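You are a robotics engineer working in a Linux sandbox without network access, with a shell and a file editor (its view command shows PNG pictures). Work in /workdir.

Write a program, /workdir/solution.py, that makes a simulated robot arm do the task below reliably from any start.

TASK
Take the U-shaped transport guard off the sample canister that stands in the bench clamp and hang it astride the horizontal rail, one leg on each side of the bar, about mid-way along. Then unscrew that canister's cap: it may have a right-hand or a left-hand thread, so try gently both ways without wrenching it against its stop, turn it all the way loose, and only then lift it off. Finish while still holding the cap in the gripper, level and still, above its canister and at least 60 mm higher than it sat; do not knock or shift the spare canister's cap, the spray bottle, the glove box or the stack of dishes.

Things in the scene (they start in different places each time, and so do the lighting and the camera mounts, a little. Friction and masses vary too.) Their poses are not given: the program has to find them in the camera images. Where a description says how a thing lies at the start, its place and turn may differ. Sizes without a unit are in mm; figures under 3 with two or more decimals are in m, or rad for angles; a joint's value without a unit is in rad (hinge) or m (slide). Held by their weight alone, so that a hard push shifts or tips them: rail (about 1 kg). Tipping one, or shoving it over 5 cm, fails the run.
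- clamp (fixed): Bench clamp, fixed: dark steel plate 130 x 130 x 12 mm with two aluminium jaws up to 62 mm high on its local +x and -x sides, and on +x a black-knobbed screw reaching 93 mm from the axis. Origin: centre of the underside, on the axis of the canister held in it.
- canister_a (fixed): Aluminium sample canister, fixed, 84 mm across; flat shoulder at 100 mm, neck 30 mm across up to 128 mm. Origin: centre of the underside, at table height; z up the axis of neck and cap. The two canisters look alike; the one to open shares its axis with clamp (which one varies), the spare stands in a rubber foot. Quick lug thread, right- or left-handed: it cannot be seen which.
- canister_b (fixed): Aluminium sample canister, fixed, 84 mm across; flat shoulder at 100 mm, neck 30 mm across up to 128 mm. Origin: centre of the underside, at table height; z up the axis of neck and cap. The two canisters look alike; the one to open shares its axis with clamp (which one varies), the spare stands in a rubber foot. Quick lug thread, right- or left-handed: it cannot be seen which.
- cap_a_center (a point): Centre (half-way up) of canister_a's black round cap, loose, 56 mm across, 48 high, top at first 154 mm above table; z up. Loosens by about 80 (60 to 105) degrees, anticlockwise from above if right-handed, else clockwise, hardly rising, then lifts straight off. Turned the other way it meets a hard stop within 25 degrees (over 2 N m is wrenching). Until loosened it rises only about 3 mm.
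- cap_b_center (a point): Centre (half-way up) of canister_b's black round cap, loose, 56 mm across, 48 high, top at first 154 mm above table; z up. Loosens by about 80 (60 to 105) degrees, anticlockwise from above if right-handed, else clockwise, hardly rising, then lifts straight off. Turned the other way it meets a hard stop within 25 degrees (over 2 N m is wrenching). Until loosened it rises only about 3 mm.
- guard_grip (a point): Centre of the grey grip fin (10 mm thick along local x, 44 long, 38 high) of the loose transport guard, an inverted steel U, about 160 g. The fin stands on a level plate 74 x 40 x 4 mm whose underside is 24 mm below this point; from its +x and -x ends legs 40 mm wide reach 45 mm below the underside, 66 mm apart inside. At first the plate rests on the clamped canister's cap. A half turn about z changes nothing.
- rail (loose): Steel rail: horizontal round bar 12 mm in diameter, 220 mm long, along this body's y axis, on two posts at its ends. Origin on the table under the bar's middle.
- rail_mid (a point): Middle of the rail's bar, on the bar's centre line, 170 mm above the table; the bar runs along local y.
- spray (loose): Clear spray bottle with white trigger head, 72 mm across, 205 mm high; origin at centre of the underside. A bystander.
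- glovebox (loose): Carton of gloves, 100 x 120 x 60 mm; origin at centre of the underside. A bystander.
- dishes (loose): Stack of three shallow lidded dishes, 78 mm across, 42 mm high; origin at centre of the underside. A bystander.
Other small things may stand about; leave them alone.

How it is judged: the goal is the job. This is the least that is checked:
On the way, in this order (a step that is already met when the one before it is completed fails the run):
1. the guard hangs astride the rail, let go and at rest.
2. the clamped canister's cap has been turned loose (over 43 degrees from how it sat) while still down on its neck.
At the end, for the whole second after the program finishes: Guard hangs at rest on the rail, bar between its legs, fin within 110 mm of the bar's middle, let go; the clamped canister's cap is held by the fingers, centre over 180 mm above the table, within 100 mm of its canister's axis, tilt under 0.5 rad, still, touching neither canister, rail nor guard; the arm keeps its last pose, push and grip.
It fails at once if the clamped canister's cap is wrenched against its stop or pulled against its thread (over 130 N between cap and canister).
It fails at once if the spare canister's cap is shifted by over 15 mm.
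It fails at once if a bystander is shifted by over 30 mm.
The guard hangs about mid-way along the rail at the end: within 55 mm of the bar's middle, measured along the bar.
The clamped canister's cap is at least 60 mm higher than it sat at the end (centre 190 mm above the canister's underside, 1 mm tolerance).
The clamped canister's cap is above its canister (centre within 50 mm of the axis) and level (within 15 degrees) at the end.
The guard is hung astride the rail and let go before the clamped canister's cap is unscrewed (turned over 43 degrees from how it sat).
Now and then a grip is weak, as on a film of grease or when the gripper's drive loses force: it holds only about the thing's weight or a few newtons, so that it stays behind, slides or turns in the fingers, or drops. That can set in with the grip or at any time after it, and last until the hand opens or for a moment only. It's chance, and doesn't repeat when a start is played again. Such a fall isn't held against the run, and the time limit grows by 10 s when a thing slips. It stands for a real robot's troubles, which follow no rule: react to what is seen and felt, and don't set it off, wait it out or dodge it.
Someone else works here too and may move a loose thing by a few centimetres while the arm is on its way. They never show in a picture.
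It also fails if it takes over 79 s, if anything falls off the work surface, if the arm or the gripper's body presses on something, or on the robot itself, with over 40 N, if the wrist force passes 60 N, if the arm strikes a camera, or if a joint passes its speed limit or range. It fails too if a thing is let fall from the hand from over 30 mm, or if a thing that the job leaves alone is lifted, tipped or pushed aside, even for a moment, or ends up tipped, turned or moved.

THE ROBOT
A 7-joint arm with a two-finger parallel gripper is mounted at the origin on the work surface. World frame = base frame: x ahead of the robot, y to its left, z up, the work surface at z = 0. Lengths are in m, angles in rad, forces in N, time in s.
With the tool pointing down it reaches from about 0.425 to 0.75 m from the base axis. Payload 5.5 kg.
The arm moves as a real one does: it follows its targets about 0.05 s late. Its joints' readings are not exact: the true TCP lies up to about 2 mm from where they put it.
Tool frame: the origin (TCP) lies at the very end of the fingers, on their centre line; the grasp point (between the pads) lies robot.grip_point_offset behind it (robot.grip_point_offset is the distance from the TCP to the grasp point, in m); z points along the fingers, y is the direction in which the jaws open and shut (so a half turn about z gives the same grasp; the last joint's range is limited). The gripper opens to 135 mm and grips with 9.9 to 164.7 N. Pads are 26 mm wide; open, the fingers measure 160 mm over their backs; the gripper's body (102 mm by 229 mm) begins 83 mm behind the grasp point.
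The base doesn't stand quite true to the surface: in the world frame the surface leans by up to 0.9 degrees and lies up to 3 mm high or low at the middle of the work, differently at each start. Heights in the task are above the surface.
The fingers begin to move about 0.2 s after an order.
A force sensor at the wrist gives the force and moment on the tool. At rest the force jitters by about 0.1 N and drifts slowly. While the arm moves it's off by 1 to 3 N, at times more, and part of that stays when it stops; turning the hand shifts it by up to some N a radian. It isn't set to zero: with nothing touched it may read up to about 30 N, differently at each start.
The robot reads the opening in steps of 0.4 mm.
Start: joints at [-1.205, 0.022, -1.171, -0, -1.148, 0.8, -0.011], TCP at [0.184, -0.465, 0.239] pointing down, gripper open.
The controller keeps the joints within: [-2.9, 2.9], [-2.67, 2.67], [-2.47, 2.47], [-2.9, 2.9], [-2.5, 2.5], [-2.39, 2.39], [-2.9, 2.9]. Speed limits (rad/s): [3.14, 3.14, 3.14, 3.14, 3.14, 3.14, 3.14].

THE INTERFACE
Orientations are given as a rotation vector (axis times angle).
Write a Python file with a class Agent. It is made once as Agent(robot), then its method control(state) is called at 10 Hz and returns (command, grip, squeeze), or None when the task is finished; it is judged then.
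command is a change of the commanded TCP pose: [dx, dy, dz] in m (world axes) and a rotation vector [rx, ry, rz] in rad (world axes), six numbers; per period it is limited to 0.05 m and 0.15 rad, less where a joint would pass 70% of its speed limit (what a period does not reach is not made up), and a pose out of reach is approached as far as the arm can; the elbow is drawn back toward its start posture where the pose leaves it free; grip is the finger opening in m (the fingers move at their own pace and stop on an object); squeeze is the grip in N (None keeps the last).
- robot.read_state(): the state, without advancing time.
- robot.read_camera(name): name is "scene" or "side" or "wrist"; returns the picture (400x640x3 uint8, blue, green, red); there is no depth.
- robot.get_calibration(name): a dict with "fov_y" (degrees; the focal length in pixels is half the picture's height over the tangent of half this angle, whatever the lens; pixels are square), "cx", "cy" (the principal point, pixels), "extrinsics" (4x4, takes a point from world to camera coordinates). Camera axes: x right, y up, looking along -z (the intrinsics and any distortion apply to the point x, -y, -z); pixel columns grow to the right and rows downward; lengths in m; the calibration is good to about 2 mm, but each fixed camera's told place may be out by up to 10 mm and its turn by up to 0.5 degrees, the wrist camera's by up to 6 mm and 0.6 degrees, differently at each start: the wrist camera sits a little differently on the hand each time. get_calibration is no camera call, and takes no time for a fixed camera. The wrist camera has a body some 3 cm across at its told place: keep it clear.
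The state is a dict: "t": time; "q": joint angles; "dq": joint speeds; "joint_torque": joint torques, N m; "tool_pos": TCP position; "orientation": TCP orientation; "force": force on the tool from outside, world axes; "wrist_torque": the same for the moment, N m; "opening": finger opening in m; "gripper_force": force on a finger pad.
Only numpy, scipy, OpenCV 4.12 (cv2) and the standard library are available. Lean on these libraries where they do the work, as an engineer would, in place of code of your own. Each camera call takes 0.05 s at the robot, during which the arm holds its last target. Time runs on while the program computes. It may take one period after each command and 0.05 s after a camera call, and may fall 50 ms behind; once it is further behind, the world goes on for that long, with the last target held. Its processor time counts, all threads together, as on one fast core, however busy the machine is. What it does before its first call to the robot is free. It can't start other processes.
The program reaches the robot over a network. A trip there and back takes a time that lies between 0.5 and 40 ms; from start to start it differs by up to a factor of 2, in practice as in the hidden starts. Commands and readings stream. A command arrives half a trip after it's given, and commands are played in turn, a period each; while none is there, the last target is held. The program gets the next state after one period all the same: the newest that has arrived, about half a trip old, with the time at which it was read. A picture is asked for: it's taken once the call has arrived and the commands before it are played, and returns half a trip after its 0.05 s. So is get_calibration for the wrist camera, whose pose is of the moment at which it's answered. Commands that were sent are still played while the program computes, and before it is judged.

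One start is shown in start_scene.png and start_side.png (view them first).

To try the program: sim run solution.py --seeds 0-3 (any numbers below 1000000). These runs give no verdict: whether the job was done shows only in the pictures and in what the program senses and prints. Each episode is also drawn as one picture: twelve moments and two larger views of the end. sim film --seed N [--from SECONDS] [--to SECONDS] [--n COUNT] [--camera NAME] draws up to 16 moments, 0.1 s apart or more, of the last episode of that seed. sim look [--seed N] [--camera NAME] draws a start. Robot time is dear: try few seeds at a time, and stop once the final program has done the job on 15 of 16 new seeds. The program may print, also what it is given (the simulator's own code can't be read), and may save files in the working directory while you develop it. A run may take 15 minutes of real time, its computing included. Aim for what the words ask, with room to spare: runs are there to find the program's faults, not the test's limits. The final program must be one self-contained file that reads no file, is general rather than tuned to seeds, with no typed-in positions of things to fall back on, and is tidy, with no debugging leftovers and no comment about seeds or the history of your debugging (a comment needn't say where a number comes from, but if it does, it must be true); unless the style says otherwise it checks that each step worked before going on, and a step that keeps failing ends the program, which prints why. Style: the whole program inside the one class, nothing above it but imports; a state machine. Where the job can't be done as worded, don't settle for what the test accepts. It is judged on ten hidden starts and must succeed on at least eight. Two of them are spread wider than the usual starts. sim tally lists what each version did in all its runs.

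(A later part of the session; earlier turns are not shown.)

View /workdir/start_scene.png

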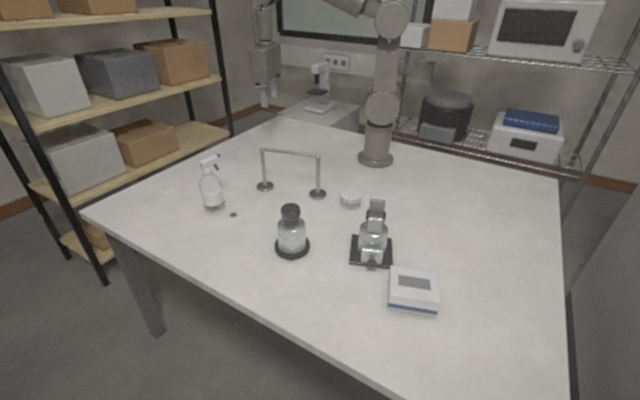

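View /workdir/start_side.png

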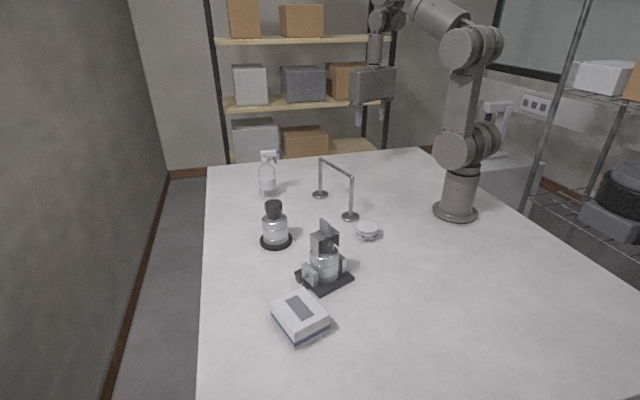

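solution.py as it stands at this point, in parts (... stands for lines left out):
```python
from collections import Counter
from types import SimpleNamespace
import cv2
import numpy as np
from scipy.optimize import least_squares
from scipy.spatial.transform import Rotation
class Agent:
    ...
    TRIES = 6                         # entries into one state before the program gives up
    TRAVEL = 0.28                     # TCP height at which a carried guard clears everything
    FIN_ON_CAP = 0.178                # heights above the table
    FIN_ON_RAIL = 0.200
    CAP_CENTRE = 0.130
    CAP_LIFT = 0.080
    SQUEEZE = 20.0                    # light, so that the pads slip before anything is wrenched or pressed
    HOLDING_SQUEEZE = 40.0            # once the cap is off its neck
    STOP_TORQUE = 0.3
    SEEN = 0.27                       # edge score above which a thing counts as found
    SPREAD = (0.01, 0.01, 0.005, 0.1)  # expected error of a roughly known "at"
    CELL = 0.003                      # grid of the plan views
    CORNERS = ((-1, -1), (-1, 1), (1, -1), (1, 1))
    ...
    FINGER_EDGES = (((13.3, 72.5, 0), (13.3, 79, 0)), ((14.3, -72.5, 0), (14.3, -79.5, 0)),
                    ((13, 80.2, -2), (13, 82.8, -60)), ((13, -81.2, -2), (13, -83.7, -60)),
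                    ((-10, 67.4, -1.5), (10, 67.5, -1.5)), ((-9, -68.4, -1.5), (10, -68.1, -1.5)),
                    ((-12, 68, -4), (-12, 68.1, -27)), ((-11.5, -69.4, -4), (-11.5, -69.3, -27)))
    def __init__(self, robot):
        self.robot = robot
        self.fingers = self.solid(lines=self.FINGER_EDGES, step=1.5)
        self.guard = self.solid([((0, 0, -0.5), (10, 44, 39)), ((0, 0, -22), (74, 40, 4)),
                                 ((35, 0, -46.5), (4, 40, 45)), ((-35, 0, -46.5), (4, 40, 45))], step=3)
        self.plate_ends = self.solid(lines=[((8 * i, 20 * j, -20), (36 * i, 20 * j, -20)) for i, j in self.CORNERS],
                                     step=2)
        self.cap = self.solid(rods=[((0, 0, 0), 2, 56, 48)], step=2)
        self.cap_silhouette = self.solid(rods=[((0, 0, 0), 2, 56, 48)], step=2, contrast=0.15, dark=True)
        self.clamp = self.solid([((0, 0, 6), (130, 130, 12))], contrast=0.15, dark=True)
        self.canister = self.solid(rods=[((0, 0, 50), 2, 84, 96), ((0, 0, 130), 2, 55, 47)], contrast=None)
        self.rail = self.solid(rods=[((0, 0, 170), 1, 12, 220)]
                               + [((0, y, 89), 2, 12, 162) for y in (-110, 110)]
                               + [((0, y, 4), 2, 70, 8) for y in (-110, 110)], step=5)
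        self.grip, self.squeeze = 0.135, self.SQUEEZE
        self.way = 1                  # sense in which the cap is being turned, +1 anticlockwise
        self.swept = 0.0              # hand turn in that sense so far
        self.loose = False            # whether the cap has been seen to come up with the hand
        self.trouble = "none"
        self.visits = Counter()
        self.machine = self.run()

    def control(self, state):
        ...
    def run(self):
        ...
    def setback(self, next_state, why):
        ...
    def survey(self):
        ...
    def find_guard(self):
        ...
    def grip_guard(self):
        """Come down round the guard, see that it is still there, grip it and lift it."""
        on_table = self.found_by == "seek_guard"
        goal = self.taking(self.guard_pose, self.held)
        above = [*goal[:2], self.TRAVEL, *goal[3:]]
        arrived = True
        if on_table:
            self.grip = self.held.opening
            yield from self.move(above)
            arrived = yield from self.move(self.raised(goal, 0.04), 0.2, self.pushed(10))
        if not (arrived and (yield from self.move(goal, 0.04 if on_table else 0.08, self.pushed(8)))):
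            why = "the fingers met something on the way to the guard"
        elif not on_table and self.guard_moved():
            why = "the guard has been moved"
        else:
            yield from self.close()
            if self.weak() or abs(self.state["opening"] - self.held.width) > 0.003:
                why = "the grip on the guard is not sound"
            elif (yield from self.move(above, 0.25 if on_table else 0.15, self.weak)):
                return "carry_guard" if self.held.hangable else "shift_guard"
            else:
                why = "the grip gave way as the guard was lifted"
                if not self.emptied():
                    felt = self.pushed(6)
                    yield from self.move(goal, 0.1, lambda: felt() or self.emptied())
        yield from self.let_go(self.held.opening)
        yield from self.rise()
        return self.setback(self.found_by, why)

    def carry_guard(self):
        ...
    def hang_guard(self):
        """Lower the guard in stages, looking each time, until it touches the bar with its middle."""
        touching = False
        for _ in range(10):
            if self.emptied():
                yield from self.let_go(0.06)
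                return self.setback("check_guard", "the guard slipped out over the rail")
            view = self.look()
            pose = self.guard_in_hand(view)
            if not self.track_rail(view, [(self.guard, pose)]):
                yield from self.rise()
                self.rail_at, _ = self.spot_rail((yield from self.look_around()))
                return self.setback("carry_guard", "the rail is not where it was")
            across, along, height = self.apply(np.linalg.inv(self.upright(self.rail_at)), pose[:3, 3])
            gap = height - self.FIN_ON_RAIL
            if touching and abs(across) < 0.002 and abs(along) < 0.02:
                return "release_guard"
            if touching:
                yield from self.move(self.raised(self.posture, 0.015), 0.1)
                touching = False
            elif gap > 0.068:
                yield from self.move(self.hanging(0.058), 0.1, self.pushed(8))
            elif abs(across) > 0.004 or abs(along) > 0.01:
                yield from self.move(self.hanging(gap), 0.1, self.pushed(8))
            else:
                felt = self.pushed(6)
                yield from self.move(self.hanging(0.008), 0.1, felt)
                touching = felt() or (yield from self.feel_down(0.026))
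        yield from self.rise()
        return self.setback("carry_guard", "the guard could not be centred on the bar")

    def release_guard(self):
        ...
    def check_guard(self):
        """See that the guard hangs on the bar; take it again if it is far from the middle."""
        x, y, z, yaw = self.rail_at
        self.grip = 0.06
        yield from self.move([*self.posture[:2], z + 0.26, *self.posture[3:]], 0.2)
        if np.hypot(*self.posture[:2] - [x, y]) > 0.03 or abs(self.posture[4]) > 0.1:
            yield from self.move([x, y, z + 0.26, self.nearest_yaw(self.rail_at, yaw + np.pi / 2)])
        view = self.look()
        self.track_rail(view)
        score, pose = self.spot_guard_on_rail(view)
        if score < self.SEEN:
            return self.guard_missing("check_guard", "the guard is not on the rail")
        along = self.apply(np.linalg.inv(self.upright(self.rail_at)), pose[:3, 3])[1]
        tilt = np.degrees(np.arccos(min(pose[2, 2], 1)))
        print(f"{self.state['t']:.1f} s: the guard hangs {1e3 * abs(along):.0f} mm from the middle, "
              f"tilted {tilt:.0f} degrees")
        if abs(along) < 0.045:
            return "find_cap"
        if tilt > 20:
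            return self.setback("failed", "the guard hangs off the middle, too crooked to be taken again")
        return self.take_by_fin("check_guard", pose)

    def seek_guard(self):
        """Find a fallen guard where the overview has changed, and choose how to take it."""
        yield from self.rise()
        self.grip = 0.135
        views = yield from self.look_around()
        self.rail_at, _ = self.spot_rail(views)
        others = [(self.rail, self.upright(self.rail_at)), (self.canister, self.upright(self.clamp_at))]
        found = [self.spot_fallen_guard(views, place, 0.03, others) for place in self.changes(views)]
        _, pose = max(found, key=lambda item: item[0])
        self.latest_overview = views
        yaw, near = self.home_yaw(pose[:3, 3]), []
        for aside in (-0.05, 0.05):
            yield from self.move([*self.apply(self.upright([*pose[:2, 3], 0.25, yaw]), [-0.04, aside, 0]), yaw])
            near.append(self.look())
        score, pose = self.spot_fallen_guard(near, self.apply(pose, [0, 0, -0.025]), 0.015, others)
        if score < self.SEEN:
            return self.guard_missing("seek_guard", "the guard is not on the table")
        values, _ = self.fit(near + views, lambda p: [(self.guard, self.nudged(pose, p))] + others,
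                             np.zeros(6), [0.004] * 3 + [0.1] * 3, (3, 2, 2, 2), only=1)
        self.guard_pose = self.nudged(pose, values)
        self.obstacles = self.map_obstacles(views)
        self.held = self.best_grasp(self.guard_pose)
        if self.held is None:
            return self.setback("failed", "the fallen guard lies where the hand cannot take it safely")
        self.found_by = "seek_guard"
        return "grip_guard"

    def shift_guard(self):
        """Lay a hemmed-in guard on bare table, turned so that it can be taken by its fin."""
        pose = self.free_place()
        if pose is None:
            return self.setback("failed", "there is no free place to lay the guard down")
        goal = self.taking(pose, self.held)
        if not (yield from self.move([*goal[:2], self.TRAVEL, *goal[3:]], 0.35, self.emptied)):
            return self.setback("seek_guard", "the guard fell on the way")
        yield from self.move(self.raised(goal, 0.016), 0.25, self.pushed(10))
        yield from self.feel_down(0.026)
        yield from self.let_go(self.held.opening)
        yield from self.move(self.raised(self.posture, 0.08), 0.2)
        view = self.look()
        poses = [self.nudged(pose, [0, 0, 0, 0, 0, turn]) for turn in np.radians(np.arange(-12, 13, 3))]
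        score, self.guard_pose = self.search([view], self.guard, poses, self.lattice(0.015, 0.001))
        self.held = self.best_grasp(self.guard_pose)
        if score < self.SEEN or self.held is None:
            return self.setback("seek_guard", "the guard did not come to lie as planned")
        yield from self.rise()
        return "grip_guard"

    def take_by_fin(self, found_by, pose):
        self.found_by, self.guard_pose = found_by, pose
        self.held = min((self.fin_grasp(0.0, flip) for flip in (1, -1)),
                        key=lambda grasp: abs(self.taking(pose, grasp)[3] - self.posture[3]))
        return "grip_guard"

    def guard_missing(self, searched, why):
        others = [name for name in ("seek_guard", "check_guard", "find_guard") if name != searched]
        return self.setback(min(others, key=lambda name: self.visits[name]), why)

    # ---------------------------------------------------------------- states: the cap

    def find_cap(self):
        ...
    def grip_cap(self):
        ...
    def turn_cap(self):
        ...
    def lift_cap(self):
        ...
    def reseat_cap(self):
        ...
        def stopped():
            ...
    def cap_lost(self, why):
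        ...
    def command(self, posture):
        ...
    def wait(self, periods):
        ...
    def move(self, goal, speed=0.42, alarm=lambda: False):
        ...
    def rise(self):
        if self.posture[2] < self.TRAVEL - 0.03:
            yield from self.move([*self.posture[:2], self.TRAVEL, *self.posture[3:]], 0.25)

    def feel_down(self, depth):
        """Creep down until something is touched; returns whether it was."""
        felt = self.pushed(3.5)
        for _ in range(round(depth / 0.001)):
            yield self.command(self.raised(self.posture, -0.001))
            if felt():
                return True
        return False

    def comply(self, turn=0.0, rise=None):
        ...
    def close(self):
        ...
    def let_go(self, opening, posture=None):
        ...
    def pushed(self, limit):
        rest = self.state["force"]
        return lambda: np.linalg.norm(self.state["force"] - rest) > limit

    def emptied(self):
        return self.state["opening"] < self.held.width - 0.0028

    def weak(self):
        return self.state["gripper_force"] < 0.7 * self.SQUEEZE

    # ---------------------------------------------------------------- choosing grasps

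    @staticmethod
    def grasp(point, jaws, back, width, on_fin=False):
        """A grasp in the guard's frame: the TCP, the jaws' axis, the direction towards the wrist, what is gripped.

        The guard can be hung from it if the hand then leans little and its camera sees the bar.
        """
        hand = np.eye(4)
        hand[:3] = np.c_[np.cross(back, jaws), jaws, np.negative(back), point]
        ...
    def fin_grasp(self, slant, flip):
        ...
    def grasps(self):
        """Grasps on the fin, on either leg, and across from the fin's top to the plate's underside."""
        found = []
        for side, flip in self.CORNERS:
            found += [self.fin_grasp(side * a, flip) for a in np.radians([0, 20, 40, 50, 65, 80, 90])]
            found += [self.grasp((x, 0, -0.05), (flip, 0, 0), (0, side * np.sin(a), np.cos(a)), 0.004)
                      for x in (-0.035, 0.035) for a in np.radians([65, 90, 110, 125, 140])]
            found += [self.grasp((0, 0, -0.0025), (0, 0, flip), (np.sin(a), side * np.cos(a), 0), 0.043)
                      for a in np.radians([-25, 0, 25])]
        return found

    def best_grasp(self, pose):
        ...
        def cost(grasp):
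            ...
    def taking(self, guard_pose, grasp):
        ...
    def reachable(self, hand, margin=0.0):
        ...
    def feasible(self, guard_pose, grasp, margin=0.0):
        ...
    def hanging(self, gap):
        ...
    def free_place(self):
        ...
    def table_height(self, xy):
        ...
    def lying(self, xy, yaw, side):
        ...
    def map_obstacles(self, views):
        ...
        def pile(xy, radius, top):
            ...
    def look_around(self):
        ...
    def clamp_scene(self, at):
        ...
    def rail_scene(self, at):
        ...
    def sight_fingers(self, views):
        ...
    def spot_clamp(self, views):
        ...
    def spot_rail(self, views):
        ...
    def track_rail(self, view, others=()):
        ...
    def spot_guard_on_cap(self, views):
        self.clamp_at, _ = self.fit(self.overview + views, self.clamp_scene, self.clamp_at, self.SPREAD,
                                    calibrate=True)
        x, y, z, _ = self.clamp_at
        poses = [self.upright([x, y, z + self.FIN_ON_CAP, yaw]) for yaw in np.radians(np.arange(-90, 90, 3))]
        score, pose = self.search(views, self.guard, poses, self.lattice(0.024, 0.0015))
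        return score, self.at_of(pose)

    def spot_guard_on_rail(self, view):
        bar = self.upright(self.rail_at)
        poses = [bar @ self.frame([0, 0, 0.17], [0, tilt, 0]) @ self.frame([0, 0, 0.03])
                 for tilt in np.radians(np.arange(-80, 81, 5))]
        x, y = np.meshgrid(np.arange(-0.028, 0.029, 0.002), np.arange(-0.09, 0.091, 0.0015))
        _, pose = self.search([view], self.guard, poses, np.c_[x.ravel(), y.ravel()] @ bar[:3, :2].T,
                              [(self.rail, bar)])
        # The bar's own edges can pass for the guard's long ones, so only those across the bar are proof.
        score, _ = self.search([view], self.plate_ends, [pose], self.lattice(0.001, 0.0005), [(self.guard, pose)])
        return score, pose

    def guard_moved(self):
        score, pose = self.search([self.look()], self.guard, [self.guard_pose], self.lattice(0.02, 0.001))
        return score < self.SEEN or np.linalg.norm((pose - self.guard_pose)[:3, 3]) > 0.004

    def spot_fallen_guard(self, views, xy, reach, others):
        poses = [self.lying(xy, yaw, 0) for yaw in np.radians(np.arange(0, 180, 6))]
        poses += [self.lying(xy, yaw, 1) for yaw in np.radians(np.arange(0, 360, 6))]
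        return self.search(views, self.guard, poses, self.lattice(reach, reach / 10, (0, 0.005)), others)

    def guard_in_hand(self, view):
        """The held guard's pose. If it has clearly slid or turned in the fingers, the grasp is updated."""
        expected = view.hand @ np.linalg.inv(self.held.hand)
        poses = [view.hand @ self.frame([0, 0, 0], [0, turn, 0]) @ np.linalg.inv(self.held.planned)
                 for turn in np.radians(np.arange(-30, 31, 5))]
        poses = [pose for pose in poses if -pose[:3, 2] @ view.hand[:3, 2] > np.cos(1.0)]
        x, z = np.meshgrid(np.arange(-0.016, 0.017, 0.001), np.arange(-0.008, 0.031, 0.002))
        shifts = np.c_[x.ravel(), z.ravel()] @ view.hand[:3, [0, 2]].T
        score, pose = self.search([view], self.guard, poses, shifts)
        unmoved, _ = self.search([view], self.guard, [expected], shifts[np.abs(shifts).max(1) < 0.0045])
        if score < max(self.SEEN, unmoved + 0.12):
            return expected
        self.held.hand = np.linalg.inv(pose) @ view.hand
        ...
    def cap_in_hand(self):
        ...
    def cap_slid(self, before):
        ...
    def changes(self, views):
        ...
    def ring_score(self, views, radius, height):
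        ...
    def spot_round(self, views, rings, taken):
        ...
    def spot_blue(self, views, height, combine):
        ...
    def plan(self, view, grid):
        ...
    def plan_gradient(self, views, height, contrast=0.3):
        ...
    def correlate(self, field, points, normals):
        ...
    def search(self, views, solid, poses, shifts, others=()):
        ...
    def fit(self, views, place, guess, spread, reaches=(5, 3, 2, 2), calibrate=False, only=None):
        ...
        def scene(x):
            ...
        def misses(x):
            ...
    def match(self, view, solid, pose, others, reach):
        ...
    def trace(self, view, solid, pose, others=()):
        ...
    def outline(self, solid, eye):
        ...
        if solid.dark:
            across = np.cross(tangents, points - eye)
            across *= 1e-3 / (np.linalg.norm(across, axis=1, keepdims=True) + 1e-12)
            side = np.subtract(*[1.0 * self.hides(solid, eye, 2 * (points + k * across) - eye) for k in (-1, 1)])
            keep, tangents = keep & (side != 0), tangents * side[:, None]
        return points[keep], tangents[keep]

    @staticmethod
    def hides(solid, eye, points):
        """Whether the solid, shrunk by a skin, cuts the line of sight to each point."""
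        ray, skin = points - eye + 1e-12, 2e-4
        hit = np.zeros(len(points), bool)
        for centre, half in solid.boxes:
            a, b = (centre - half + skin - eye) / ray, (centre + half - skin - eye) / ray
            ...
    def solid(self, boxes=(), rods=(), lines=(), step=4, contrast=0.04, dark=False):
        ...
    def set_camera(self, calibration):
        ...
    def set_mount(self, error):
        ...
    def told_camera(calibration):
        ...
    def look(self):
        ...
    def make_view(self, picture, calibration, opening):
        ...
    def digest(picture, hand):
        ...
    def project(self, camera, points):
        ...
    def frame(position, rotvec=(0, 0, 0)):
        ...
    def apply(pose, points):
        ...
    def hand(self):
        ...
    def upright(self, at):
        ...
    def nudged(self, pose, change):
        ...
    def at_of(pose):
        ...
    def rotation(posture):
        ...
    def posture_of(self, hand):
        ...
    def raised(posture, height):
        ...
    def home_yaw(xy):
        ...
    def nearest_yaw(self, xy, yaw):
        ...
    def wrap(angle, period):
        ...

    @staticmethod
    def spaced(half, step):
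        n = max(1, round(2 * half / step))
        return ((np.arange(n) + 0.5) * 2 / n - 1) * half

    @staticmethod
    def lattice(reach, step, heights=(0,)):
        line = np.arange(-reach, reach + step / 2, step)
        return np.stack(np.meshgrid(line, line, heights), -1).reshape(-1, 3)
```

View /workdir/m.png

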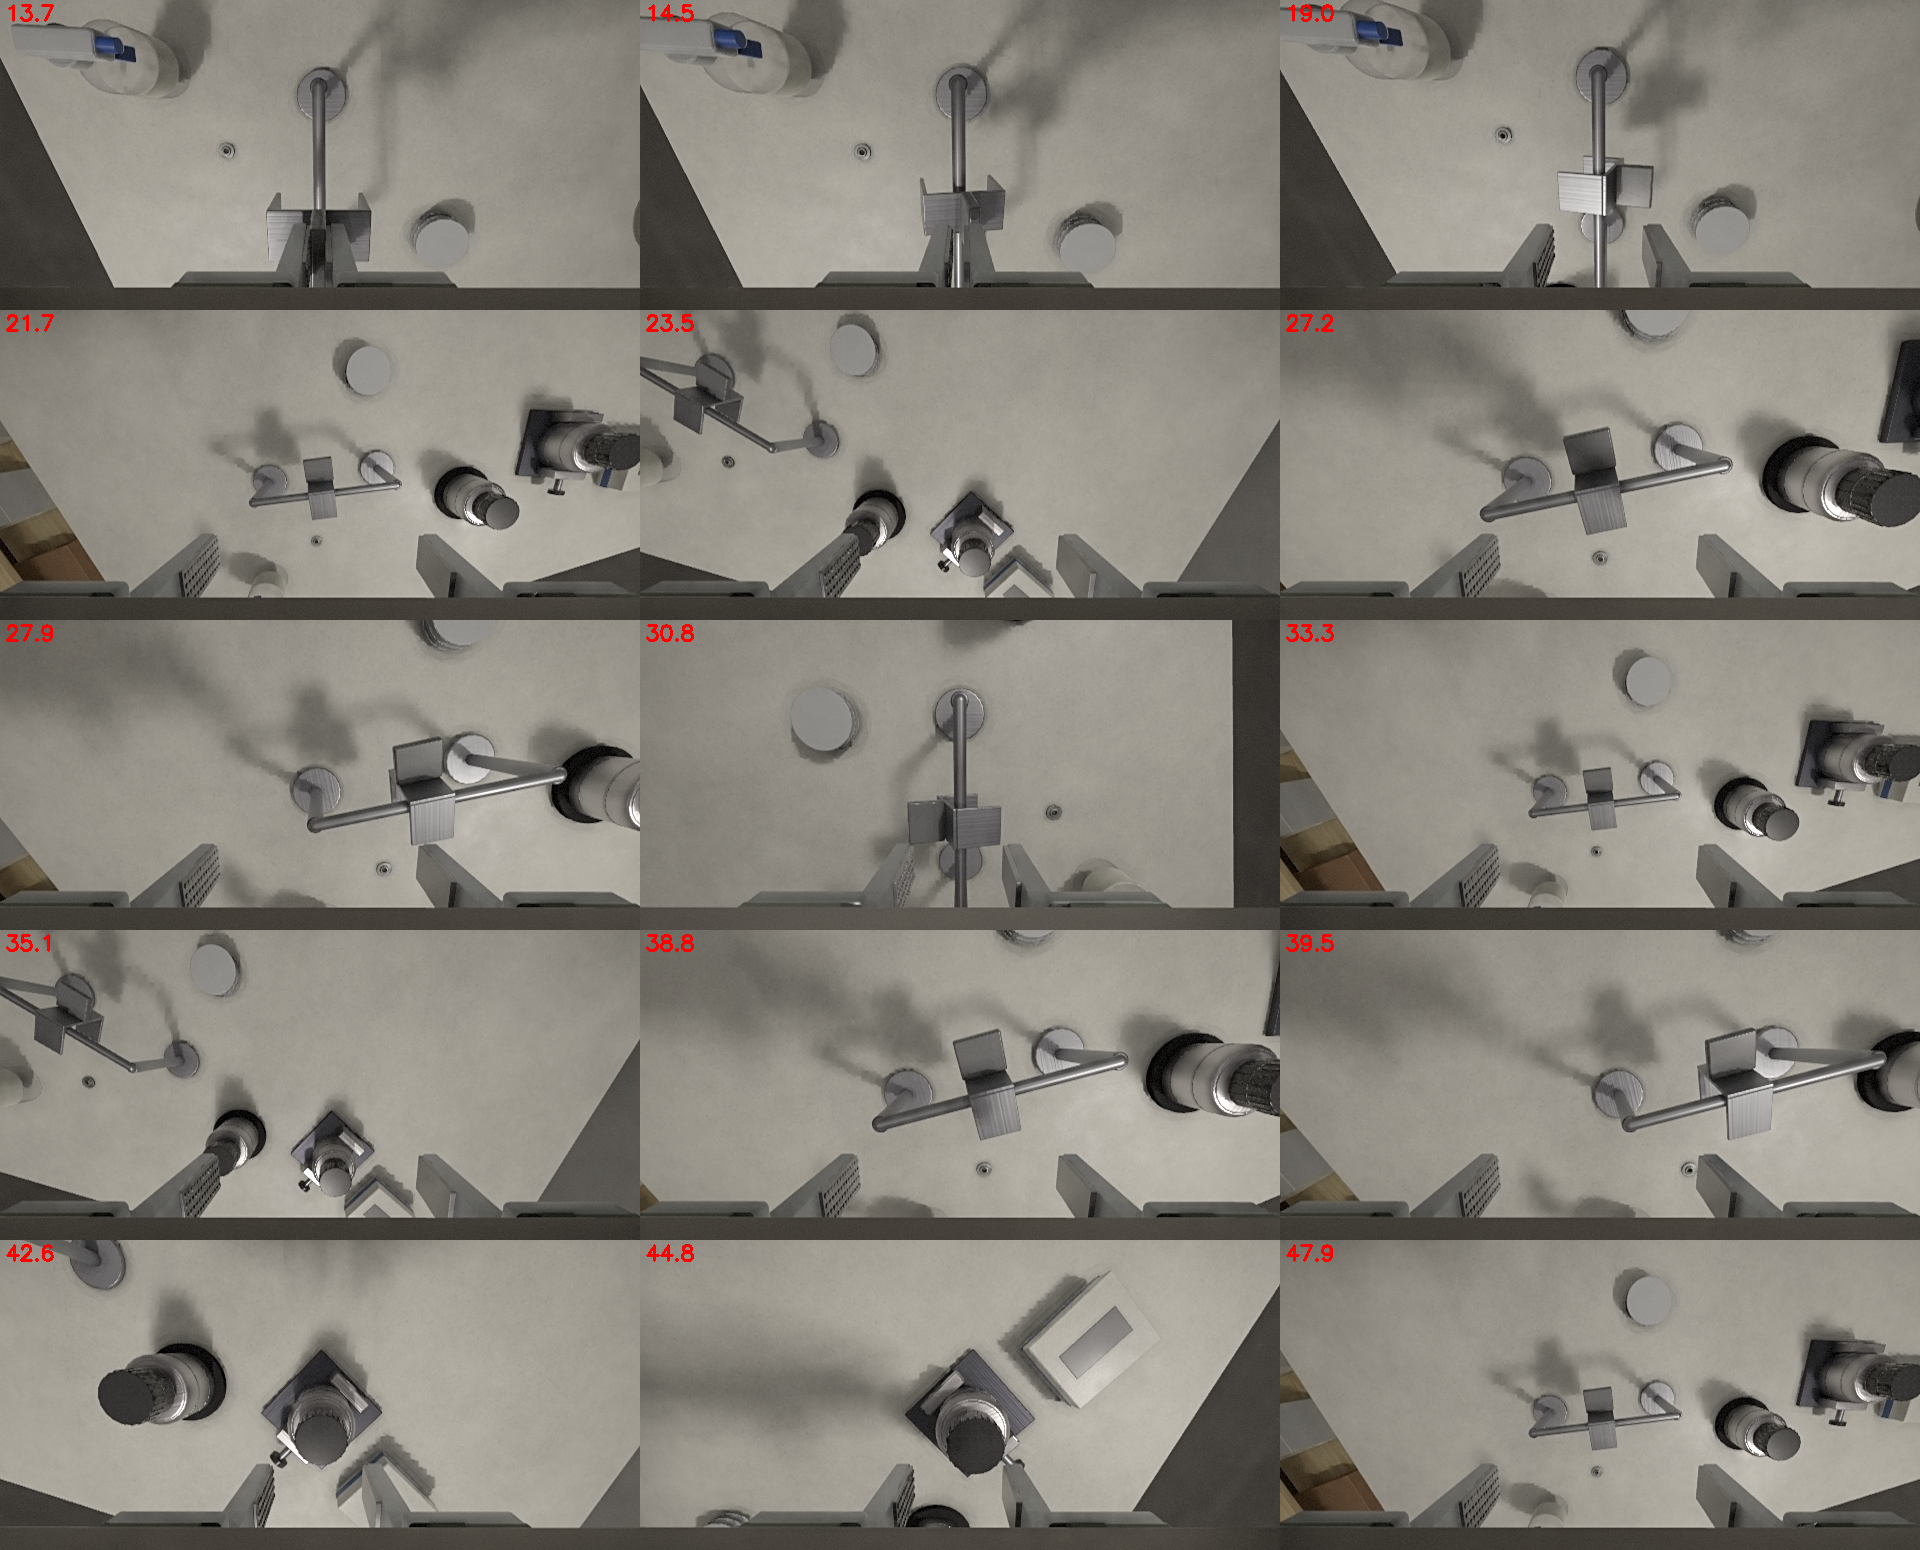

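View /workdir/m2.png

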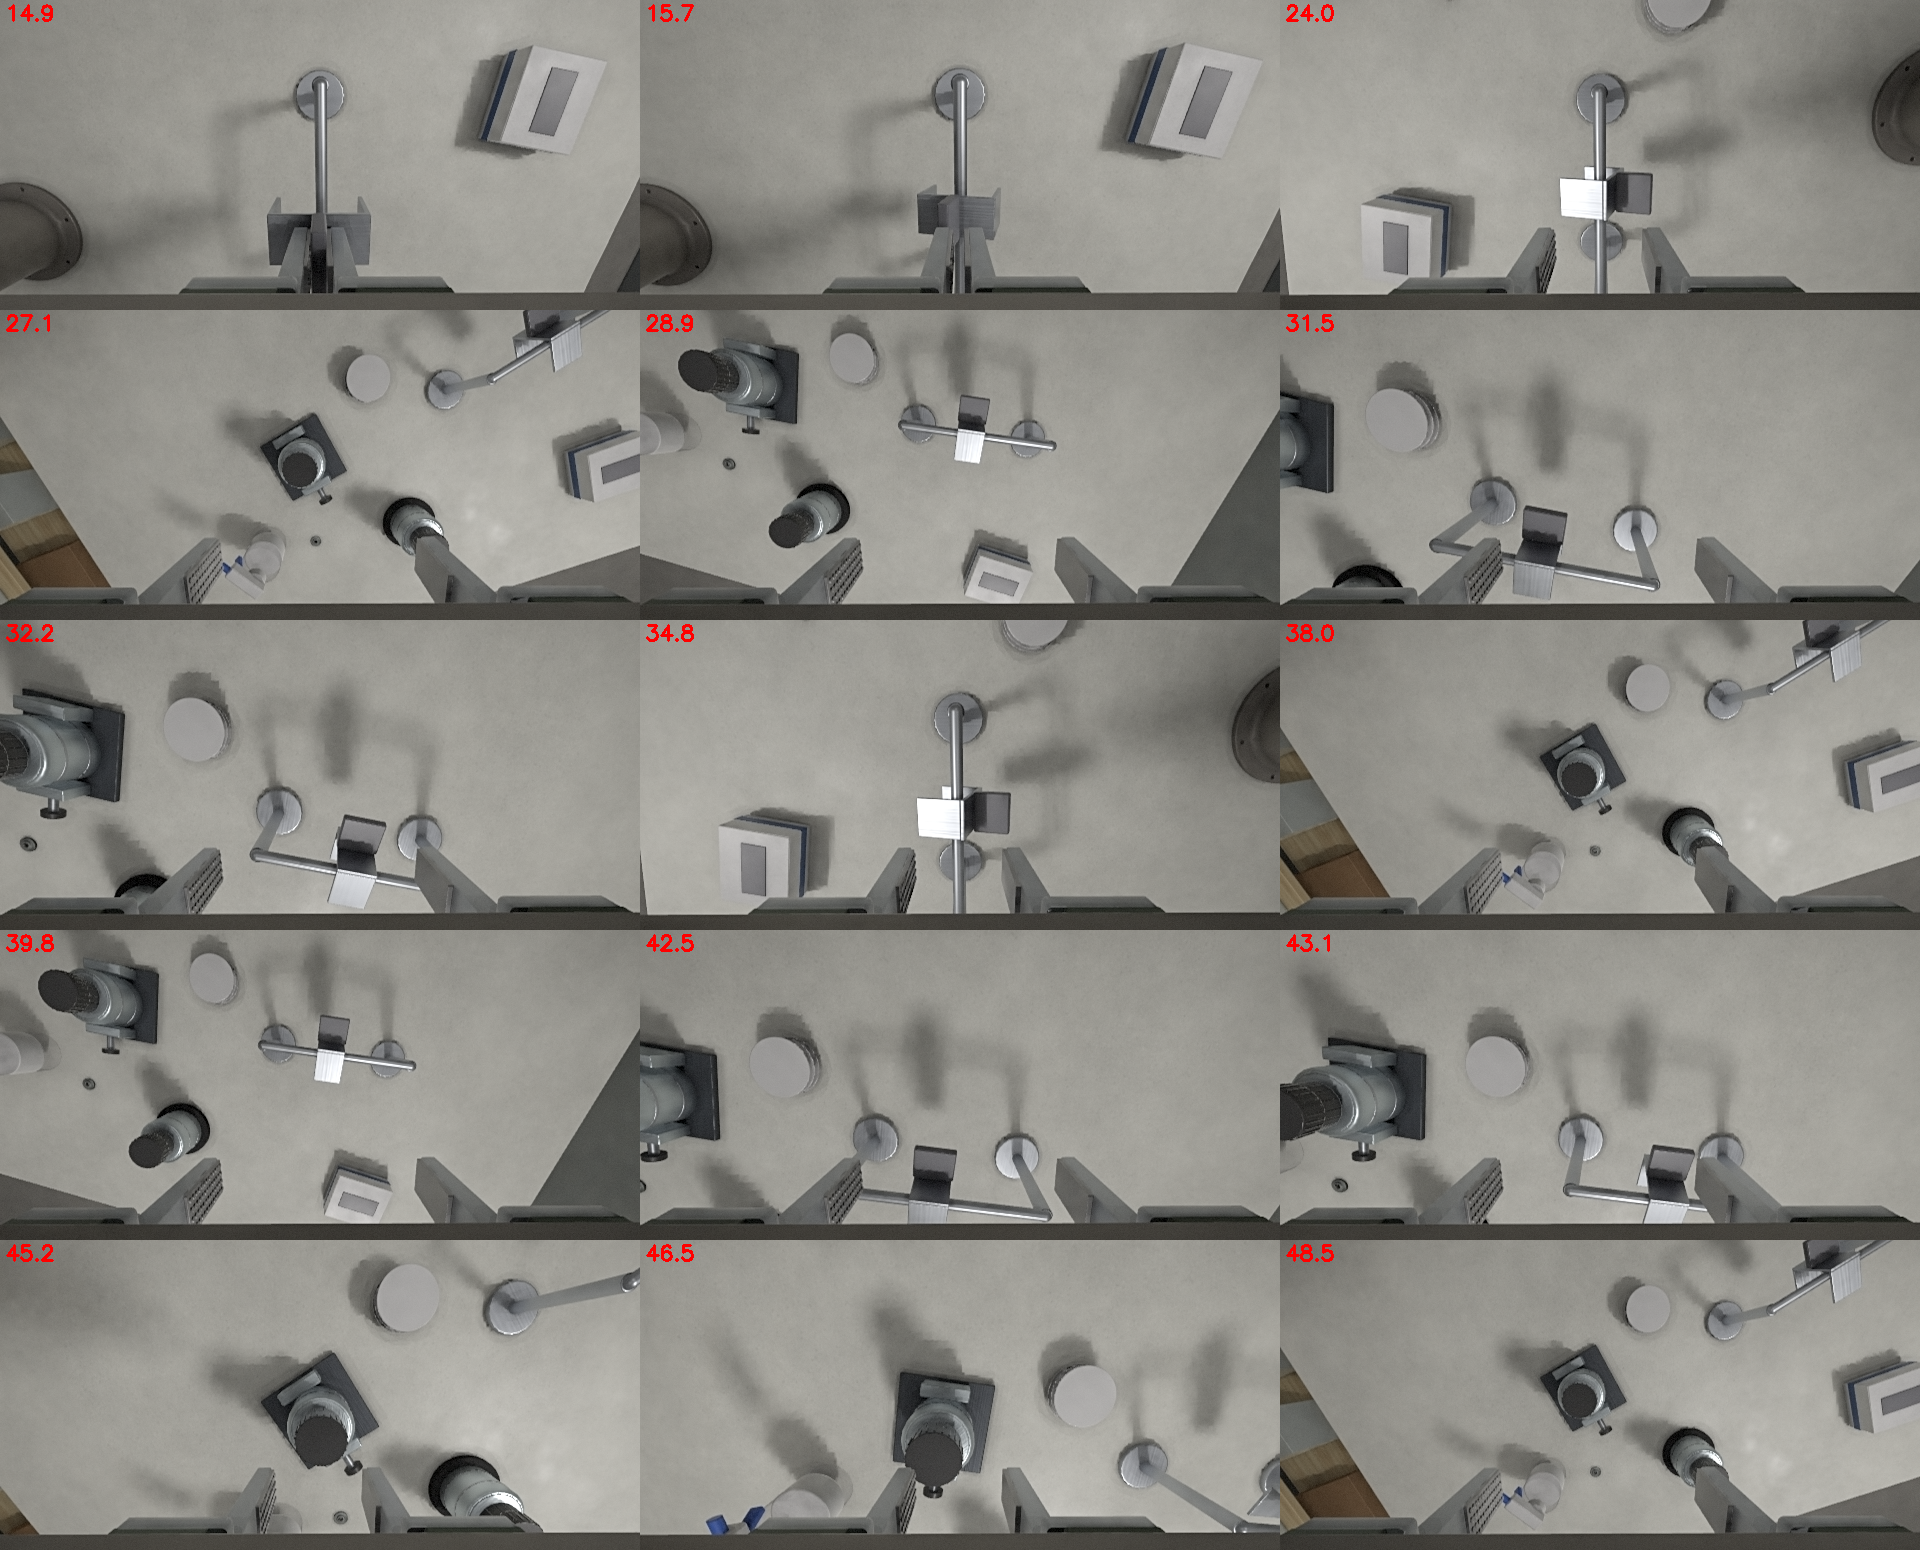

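```bash
cd /workdir && cp solution.py sol_prev.py && cat > ed.py <<'EOF'
s=open('solution.py').read()
def rep(a,b):
    global s
    assert s.count(a)==1,(s.count(a),a)
    s=s.replace(a,b)
rep('''        self.plate_ends = self.solid(lines=[((8 * i, 20 * j, -20), (36 * i, 20 * j, -20)) for i, j in self.CORNERS],
                                     step=2)
''','''        self.guard_rims = self.solid(lines=[((8 * i, 20 * j, -20), (36 * i, 20 * j, -20)) for i, j in self.CORNERS]
                                     + [((37 * i, 20 * j, -22), (37 * i, 20 * j, -68)) for i, j in self.CORNERS],
                                     step=2)
''')
rep('''        on_table = self.found_by == "seek_guard"
        goal = self.taking(self.guard_pose, self.held)
        above = [*goal[:2], self.TRAVEL, *goal[3:]]
        arrived = True
        if on_table:
            self.grip = self.held.opening
            yield from self.move(above)
            arrived = yield from self.move(self.raised(goal, 0.04), 0.2, self.pushed(10))
        if not (arrived and (yield from self.move(goal, 0.04 if on_table else 0.08, self.pushed(8)))):
            why = "the fingers met something on the way to the guard"
        elif not on_table and self.guard_moved():
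''','''        hooked = self.found_by == "check_guard" and self.crooked(self.guard_pose)
        fallen = hooked or self.found_by == "seek_guard"
        goal = clear = self.taking(self.guard_pose, self.held)
        if hooked:
            clear = self.raised(self.taking(self.guard_pose @ self.frame([0, 0, 0.06]), self.held), 0.02)
        arrived = True
        if fallen:
            self.grip = self.held.opening
            yield from self.move(self.aloft(goal))
            arrived = yield from self.move(self.raised(goal, 0.04), 0.2, self.pushed(10))
        if not (arrived and (yield from self.move(goal, 0.04 if fallen else 0.08, self.pushed(8)))):
            why = "the fingers met something on the way to the guard"
        elif not fallen and self.guard_moved():
''')
rep('''            elif (yield from self.move(above, 0.25 if on_table else 0.15, self.weak)):
''','''            elif hooked and not (yield from self.move(clear, 0.1, self.upset(8))):
                why = "the guard would not come off the bar"
            elif (yield from self.move(self.aloft(clear), 0.25 if fallen else 0.15, self.weak)):
''')
rep('''                if not self.emptied():
                    felt = self.pushed(6)
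                    yield from self.move(goal, 0.1, lambda: felt() or self.emptied())
''','''                if not self.emptied():
                    yield from self.move(clear, 0.1, self.upset(6))
''')
rep('self.hanging(0.058), 0.1, self.pushed(8))','self.hanging(0.058), 0.1, self.upset(8))')
rep('self.hanging(gap), 0.1, self.pushed(8))','self.hanging(gap), 0.1, self.upset(8))')
rep('''                felt = self.pushed(6)
                yield from self.move(self.hanging(0.008)''','''                felt = self.upset(6)
                yield from self.move(self.hanging(0.008)''')
rep('''        felt = self.pushed(3.5)
''','''        felt = self.upset(3.5)
''')
rep('"""Creep down until something is touched; returns whether it was."""','"""Creep down until the held guard touches something or slips out; returns whether it did."""')
rep('''    def weak(self):''','''    def upset(self, limit):
        felt = self.pushed(limit)
        return lambda: felt() or self.emptied()

    def weak(self):''')
rep('''        """See that the guard hangs on the bar; take it again if it is far from the middle."""
''','''        """See that the guard hangs on the bar; take it again if it is crooked or far from the middle."""
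''')
rep('''abs(self.posture[4]) > 0.1:''','''np.abs(self.posture[4:]).max() > 0.1:''')
a=s.index('        along = self.apply(np.linalg.inv(self.upright(self.rail_at)), pose[:3, 3])[1]')
b=s.index('    def seek_guard(self)')
s=s[:a]+'''        pose, rocking = yield from self.watch_guard(pose)
        if rocking > 0.05:
            return self.setback("check_guard", "the guard is still rocking")
        if self.crooked(pose):
            return self.setback(self.take_fallen("check_guard", pose, self.overview), "the guard hangs by one leg")
        along = abs(self.apply(np.linalg.inv(self.upright(self.rail_at)), pose[:3, 3])[1])
        if along > 0.045:
            return self.setback(self.take_by_fin("check_guard", pose), "the guard hangs far from the middle")
        print(f"{self.state['t']:.1f} s: the guard hangs at rest, {1e3 * along:.0f} mm from the bar's middle")
        return "find_cap"

'''+s[b:]
rep('''        self.guard_pose = self.nudged(pose, values)
        self.obstacles = self.map_obstacles(views)
        self.held = self.best_grasp(self.guard_pose)
        if self.held is None:
            return self.setback("failed", "the fallen guard lies where the hand cannot take it safely")
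        self.found_by = "seek_guard"
        return "grip_guard"
''','''        return self.take_fallen("seek_guard", self.nudged(pose, values), views)
''')
rep('''    def guard_missing(''','''    def take_fallen(self, found_by, pose, views):
        self.found_by, self.guard_pose = found_by, pose
        self.obstacles = self.map_obstacles(views)
        self.held = self.best_grasp(pose)
        if self.held is None:
            return self.setback("failed", "the guard has come to rest where the hand cannot take it safely")
        return "grip_guard"

    def guard_missing(''')
rep('self.move([*goal[:2], self.TRAVEL, *goal[3:]], 0.35, self.emptied)','self.move(self.aloft(goal), 0.35, self.emptied)')
rep('self.move([*self.posture[:2], self.TRAVEL, *self.posture[3:]], 0.25)','self.move(self.aloft(self.posture), 0.25)')
rep('''    @staticmethod
    def home_yaw''','''    def aloft(self, posture):
        return self.raised(posture, self.TRAVEL - posture[2])

    @staticmethod
    def crooked(pose):
        return pose[2, 2] < np.cos(np.radians(40))

    @staticmethod
    def home_yaw''')
rep('''"""Grasps on the fin, on either leg, and across from the fin's top to the plate's underside."""''','''"""Grasps on the fin's faces, on its ends, on either leg, and from the fin's top to the plate's underside."""''')
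rep('''            found += [self.grasp((x, 0, -0.05)''','''            found += [self.grasp((0, 0, -0.003), (0, flip, 0), (side * np.sin(a), 0, np.cos(a)), 0.044, on_fin=True)
                      for a in np.radians([35, 43, 50])]
            found += [self.grasp((x, 0, -0.05)''')
a=s.index('    def spot_guard_on_rail'); b=s.index('    def guard_moved')
s=s[:a]+'''    def spot_guard_on_rail(self, view):
        """The guard resting on the bar with its plate, or hooked on it with the corner between plate and leg."""
        bar = self.upright(self.rail_at)
        stances = [(tilt, across) for tilt in range(-20, 21, 5) for across in range(-10, 11, 2)]
        stances += [(side * tilt, side * 27) for tilt in range(50, 101, 4) for side in (-1, 1)]
        poses = [bar @ self.frame([0, 0, 0.17], [0, np.radians(tilt), 0]) @ self.frame([across / 1e3, 0, 0.03])
                 for tilt, across in stances]
        x, y = np.meshgrid([-0.001, 0, 0.001], np.arange(-0.09, 0.091, 0.001))
        _, pose = self.search([view], self.guard, poses, np.c_[x.ravel(), y.ravel()] @ bar[:3, :2].T,
                              [(self.rail, bar)])
        # The bar's own edges can pass for the guard's long ones, so only those across the bar are proof.
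        score, _ = self.search([view], self.guard_rims, [pose], self.lattice(0.001, 0.0005), [(self.guard, pose)])
        return score, pose

    def watch_guard(self, pose):
        """Follow the hanging guard through a few pictures; returns its last pose and the range of its tilt."""
        bar = self.upright(self.rail_at)
        pivot = self.apply(bar, [0, 0, 0.17])
        turns = np.radians(np.arange(-12, 12.1, 1))
        poses = [self.frame(pivot, turn * bar[:3, 1]) @ self.frame(-pivot) @ pose for turn in turns]
        tilts = []
        for _ in range(3):
            yield from self.wait(1)
            _, pose = self.search([self.look()], self.guard, poses, np.zeros((1, 3)), [(self.rail, bar)])
            tilts.append(np.arctan2(pose[:3, 2] @ bar[:3, 0], pose[2, 2]))
        return pose, np.ptp(tilts)

'''+s[b:]
open('solution.py','w').write(s)
EOF
python3 ed.py && python3 -m pyflakes solution.py; awk 'length>120' solution.py; cat solution.py tail.py > dev.py; cat t10.py; grep -n "def lattice" -A8 solution.py; ls -t data | head -30
```

```text
from dbg import *
for tag in '10778 03103 36785 92915 16583 39115 21798 02155 26983 60549 34095 21411 00350 43092 33750 86163 39818'.split():
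    v,d,V=ld(tag); R=v.upright(v.rail_at); out=[]
    for w,x in zip(V,d['pics']):
        if np.linalg.norm(w.hand[:2,3]-v.rail_at[:2])<.22 and x[3]['opening']>.04 and w.hand[2,3]>.23:
            s,p=v.spot_guard_on_rail(w); out.append('%.0fs z%.2f: %.2f y%.0f t%.0f |'%(x[3]['t'],w.hand[2,3],s,1e3*(np.linalg.inv(R)@p)[1,3],np.degrees(np.arccos(min(1,p[2,2])))))
    print(tag,*out)
1044:    def lattice(reach, step, heights=(0,)):
1045-        line = np.arange(-reach, reach + step / 2, step)
1046-        return np.stack(np.meshgrid(line, line, heights), -1).reshape(-1, 3)
r00350.pkl
r13062.pkl
r04323.pkl
r32628.pkl
r51527.pkl
r43092.pkl
r33750.pkl
r86163.pkl
r60549.pkl
r26983.pkl
r34095.pkl
r21411.pkl
r39818.pkl
r16583.pkl
r39115.pkl
r16348.pkl
r45229.pkl
r50174.pkl
r02155.pkl
r21798.pkl
r03103.pkl
r10778.pkl
r36785.pkl
r92915.pkl
lb05.pkl
b05.pkl
lb04.pkl
b04.pkl
lb03.pkl
b03.pkl
```

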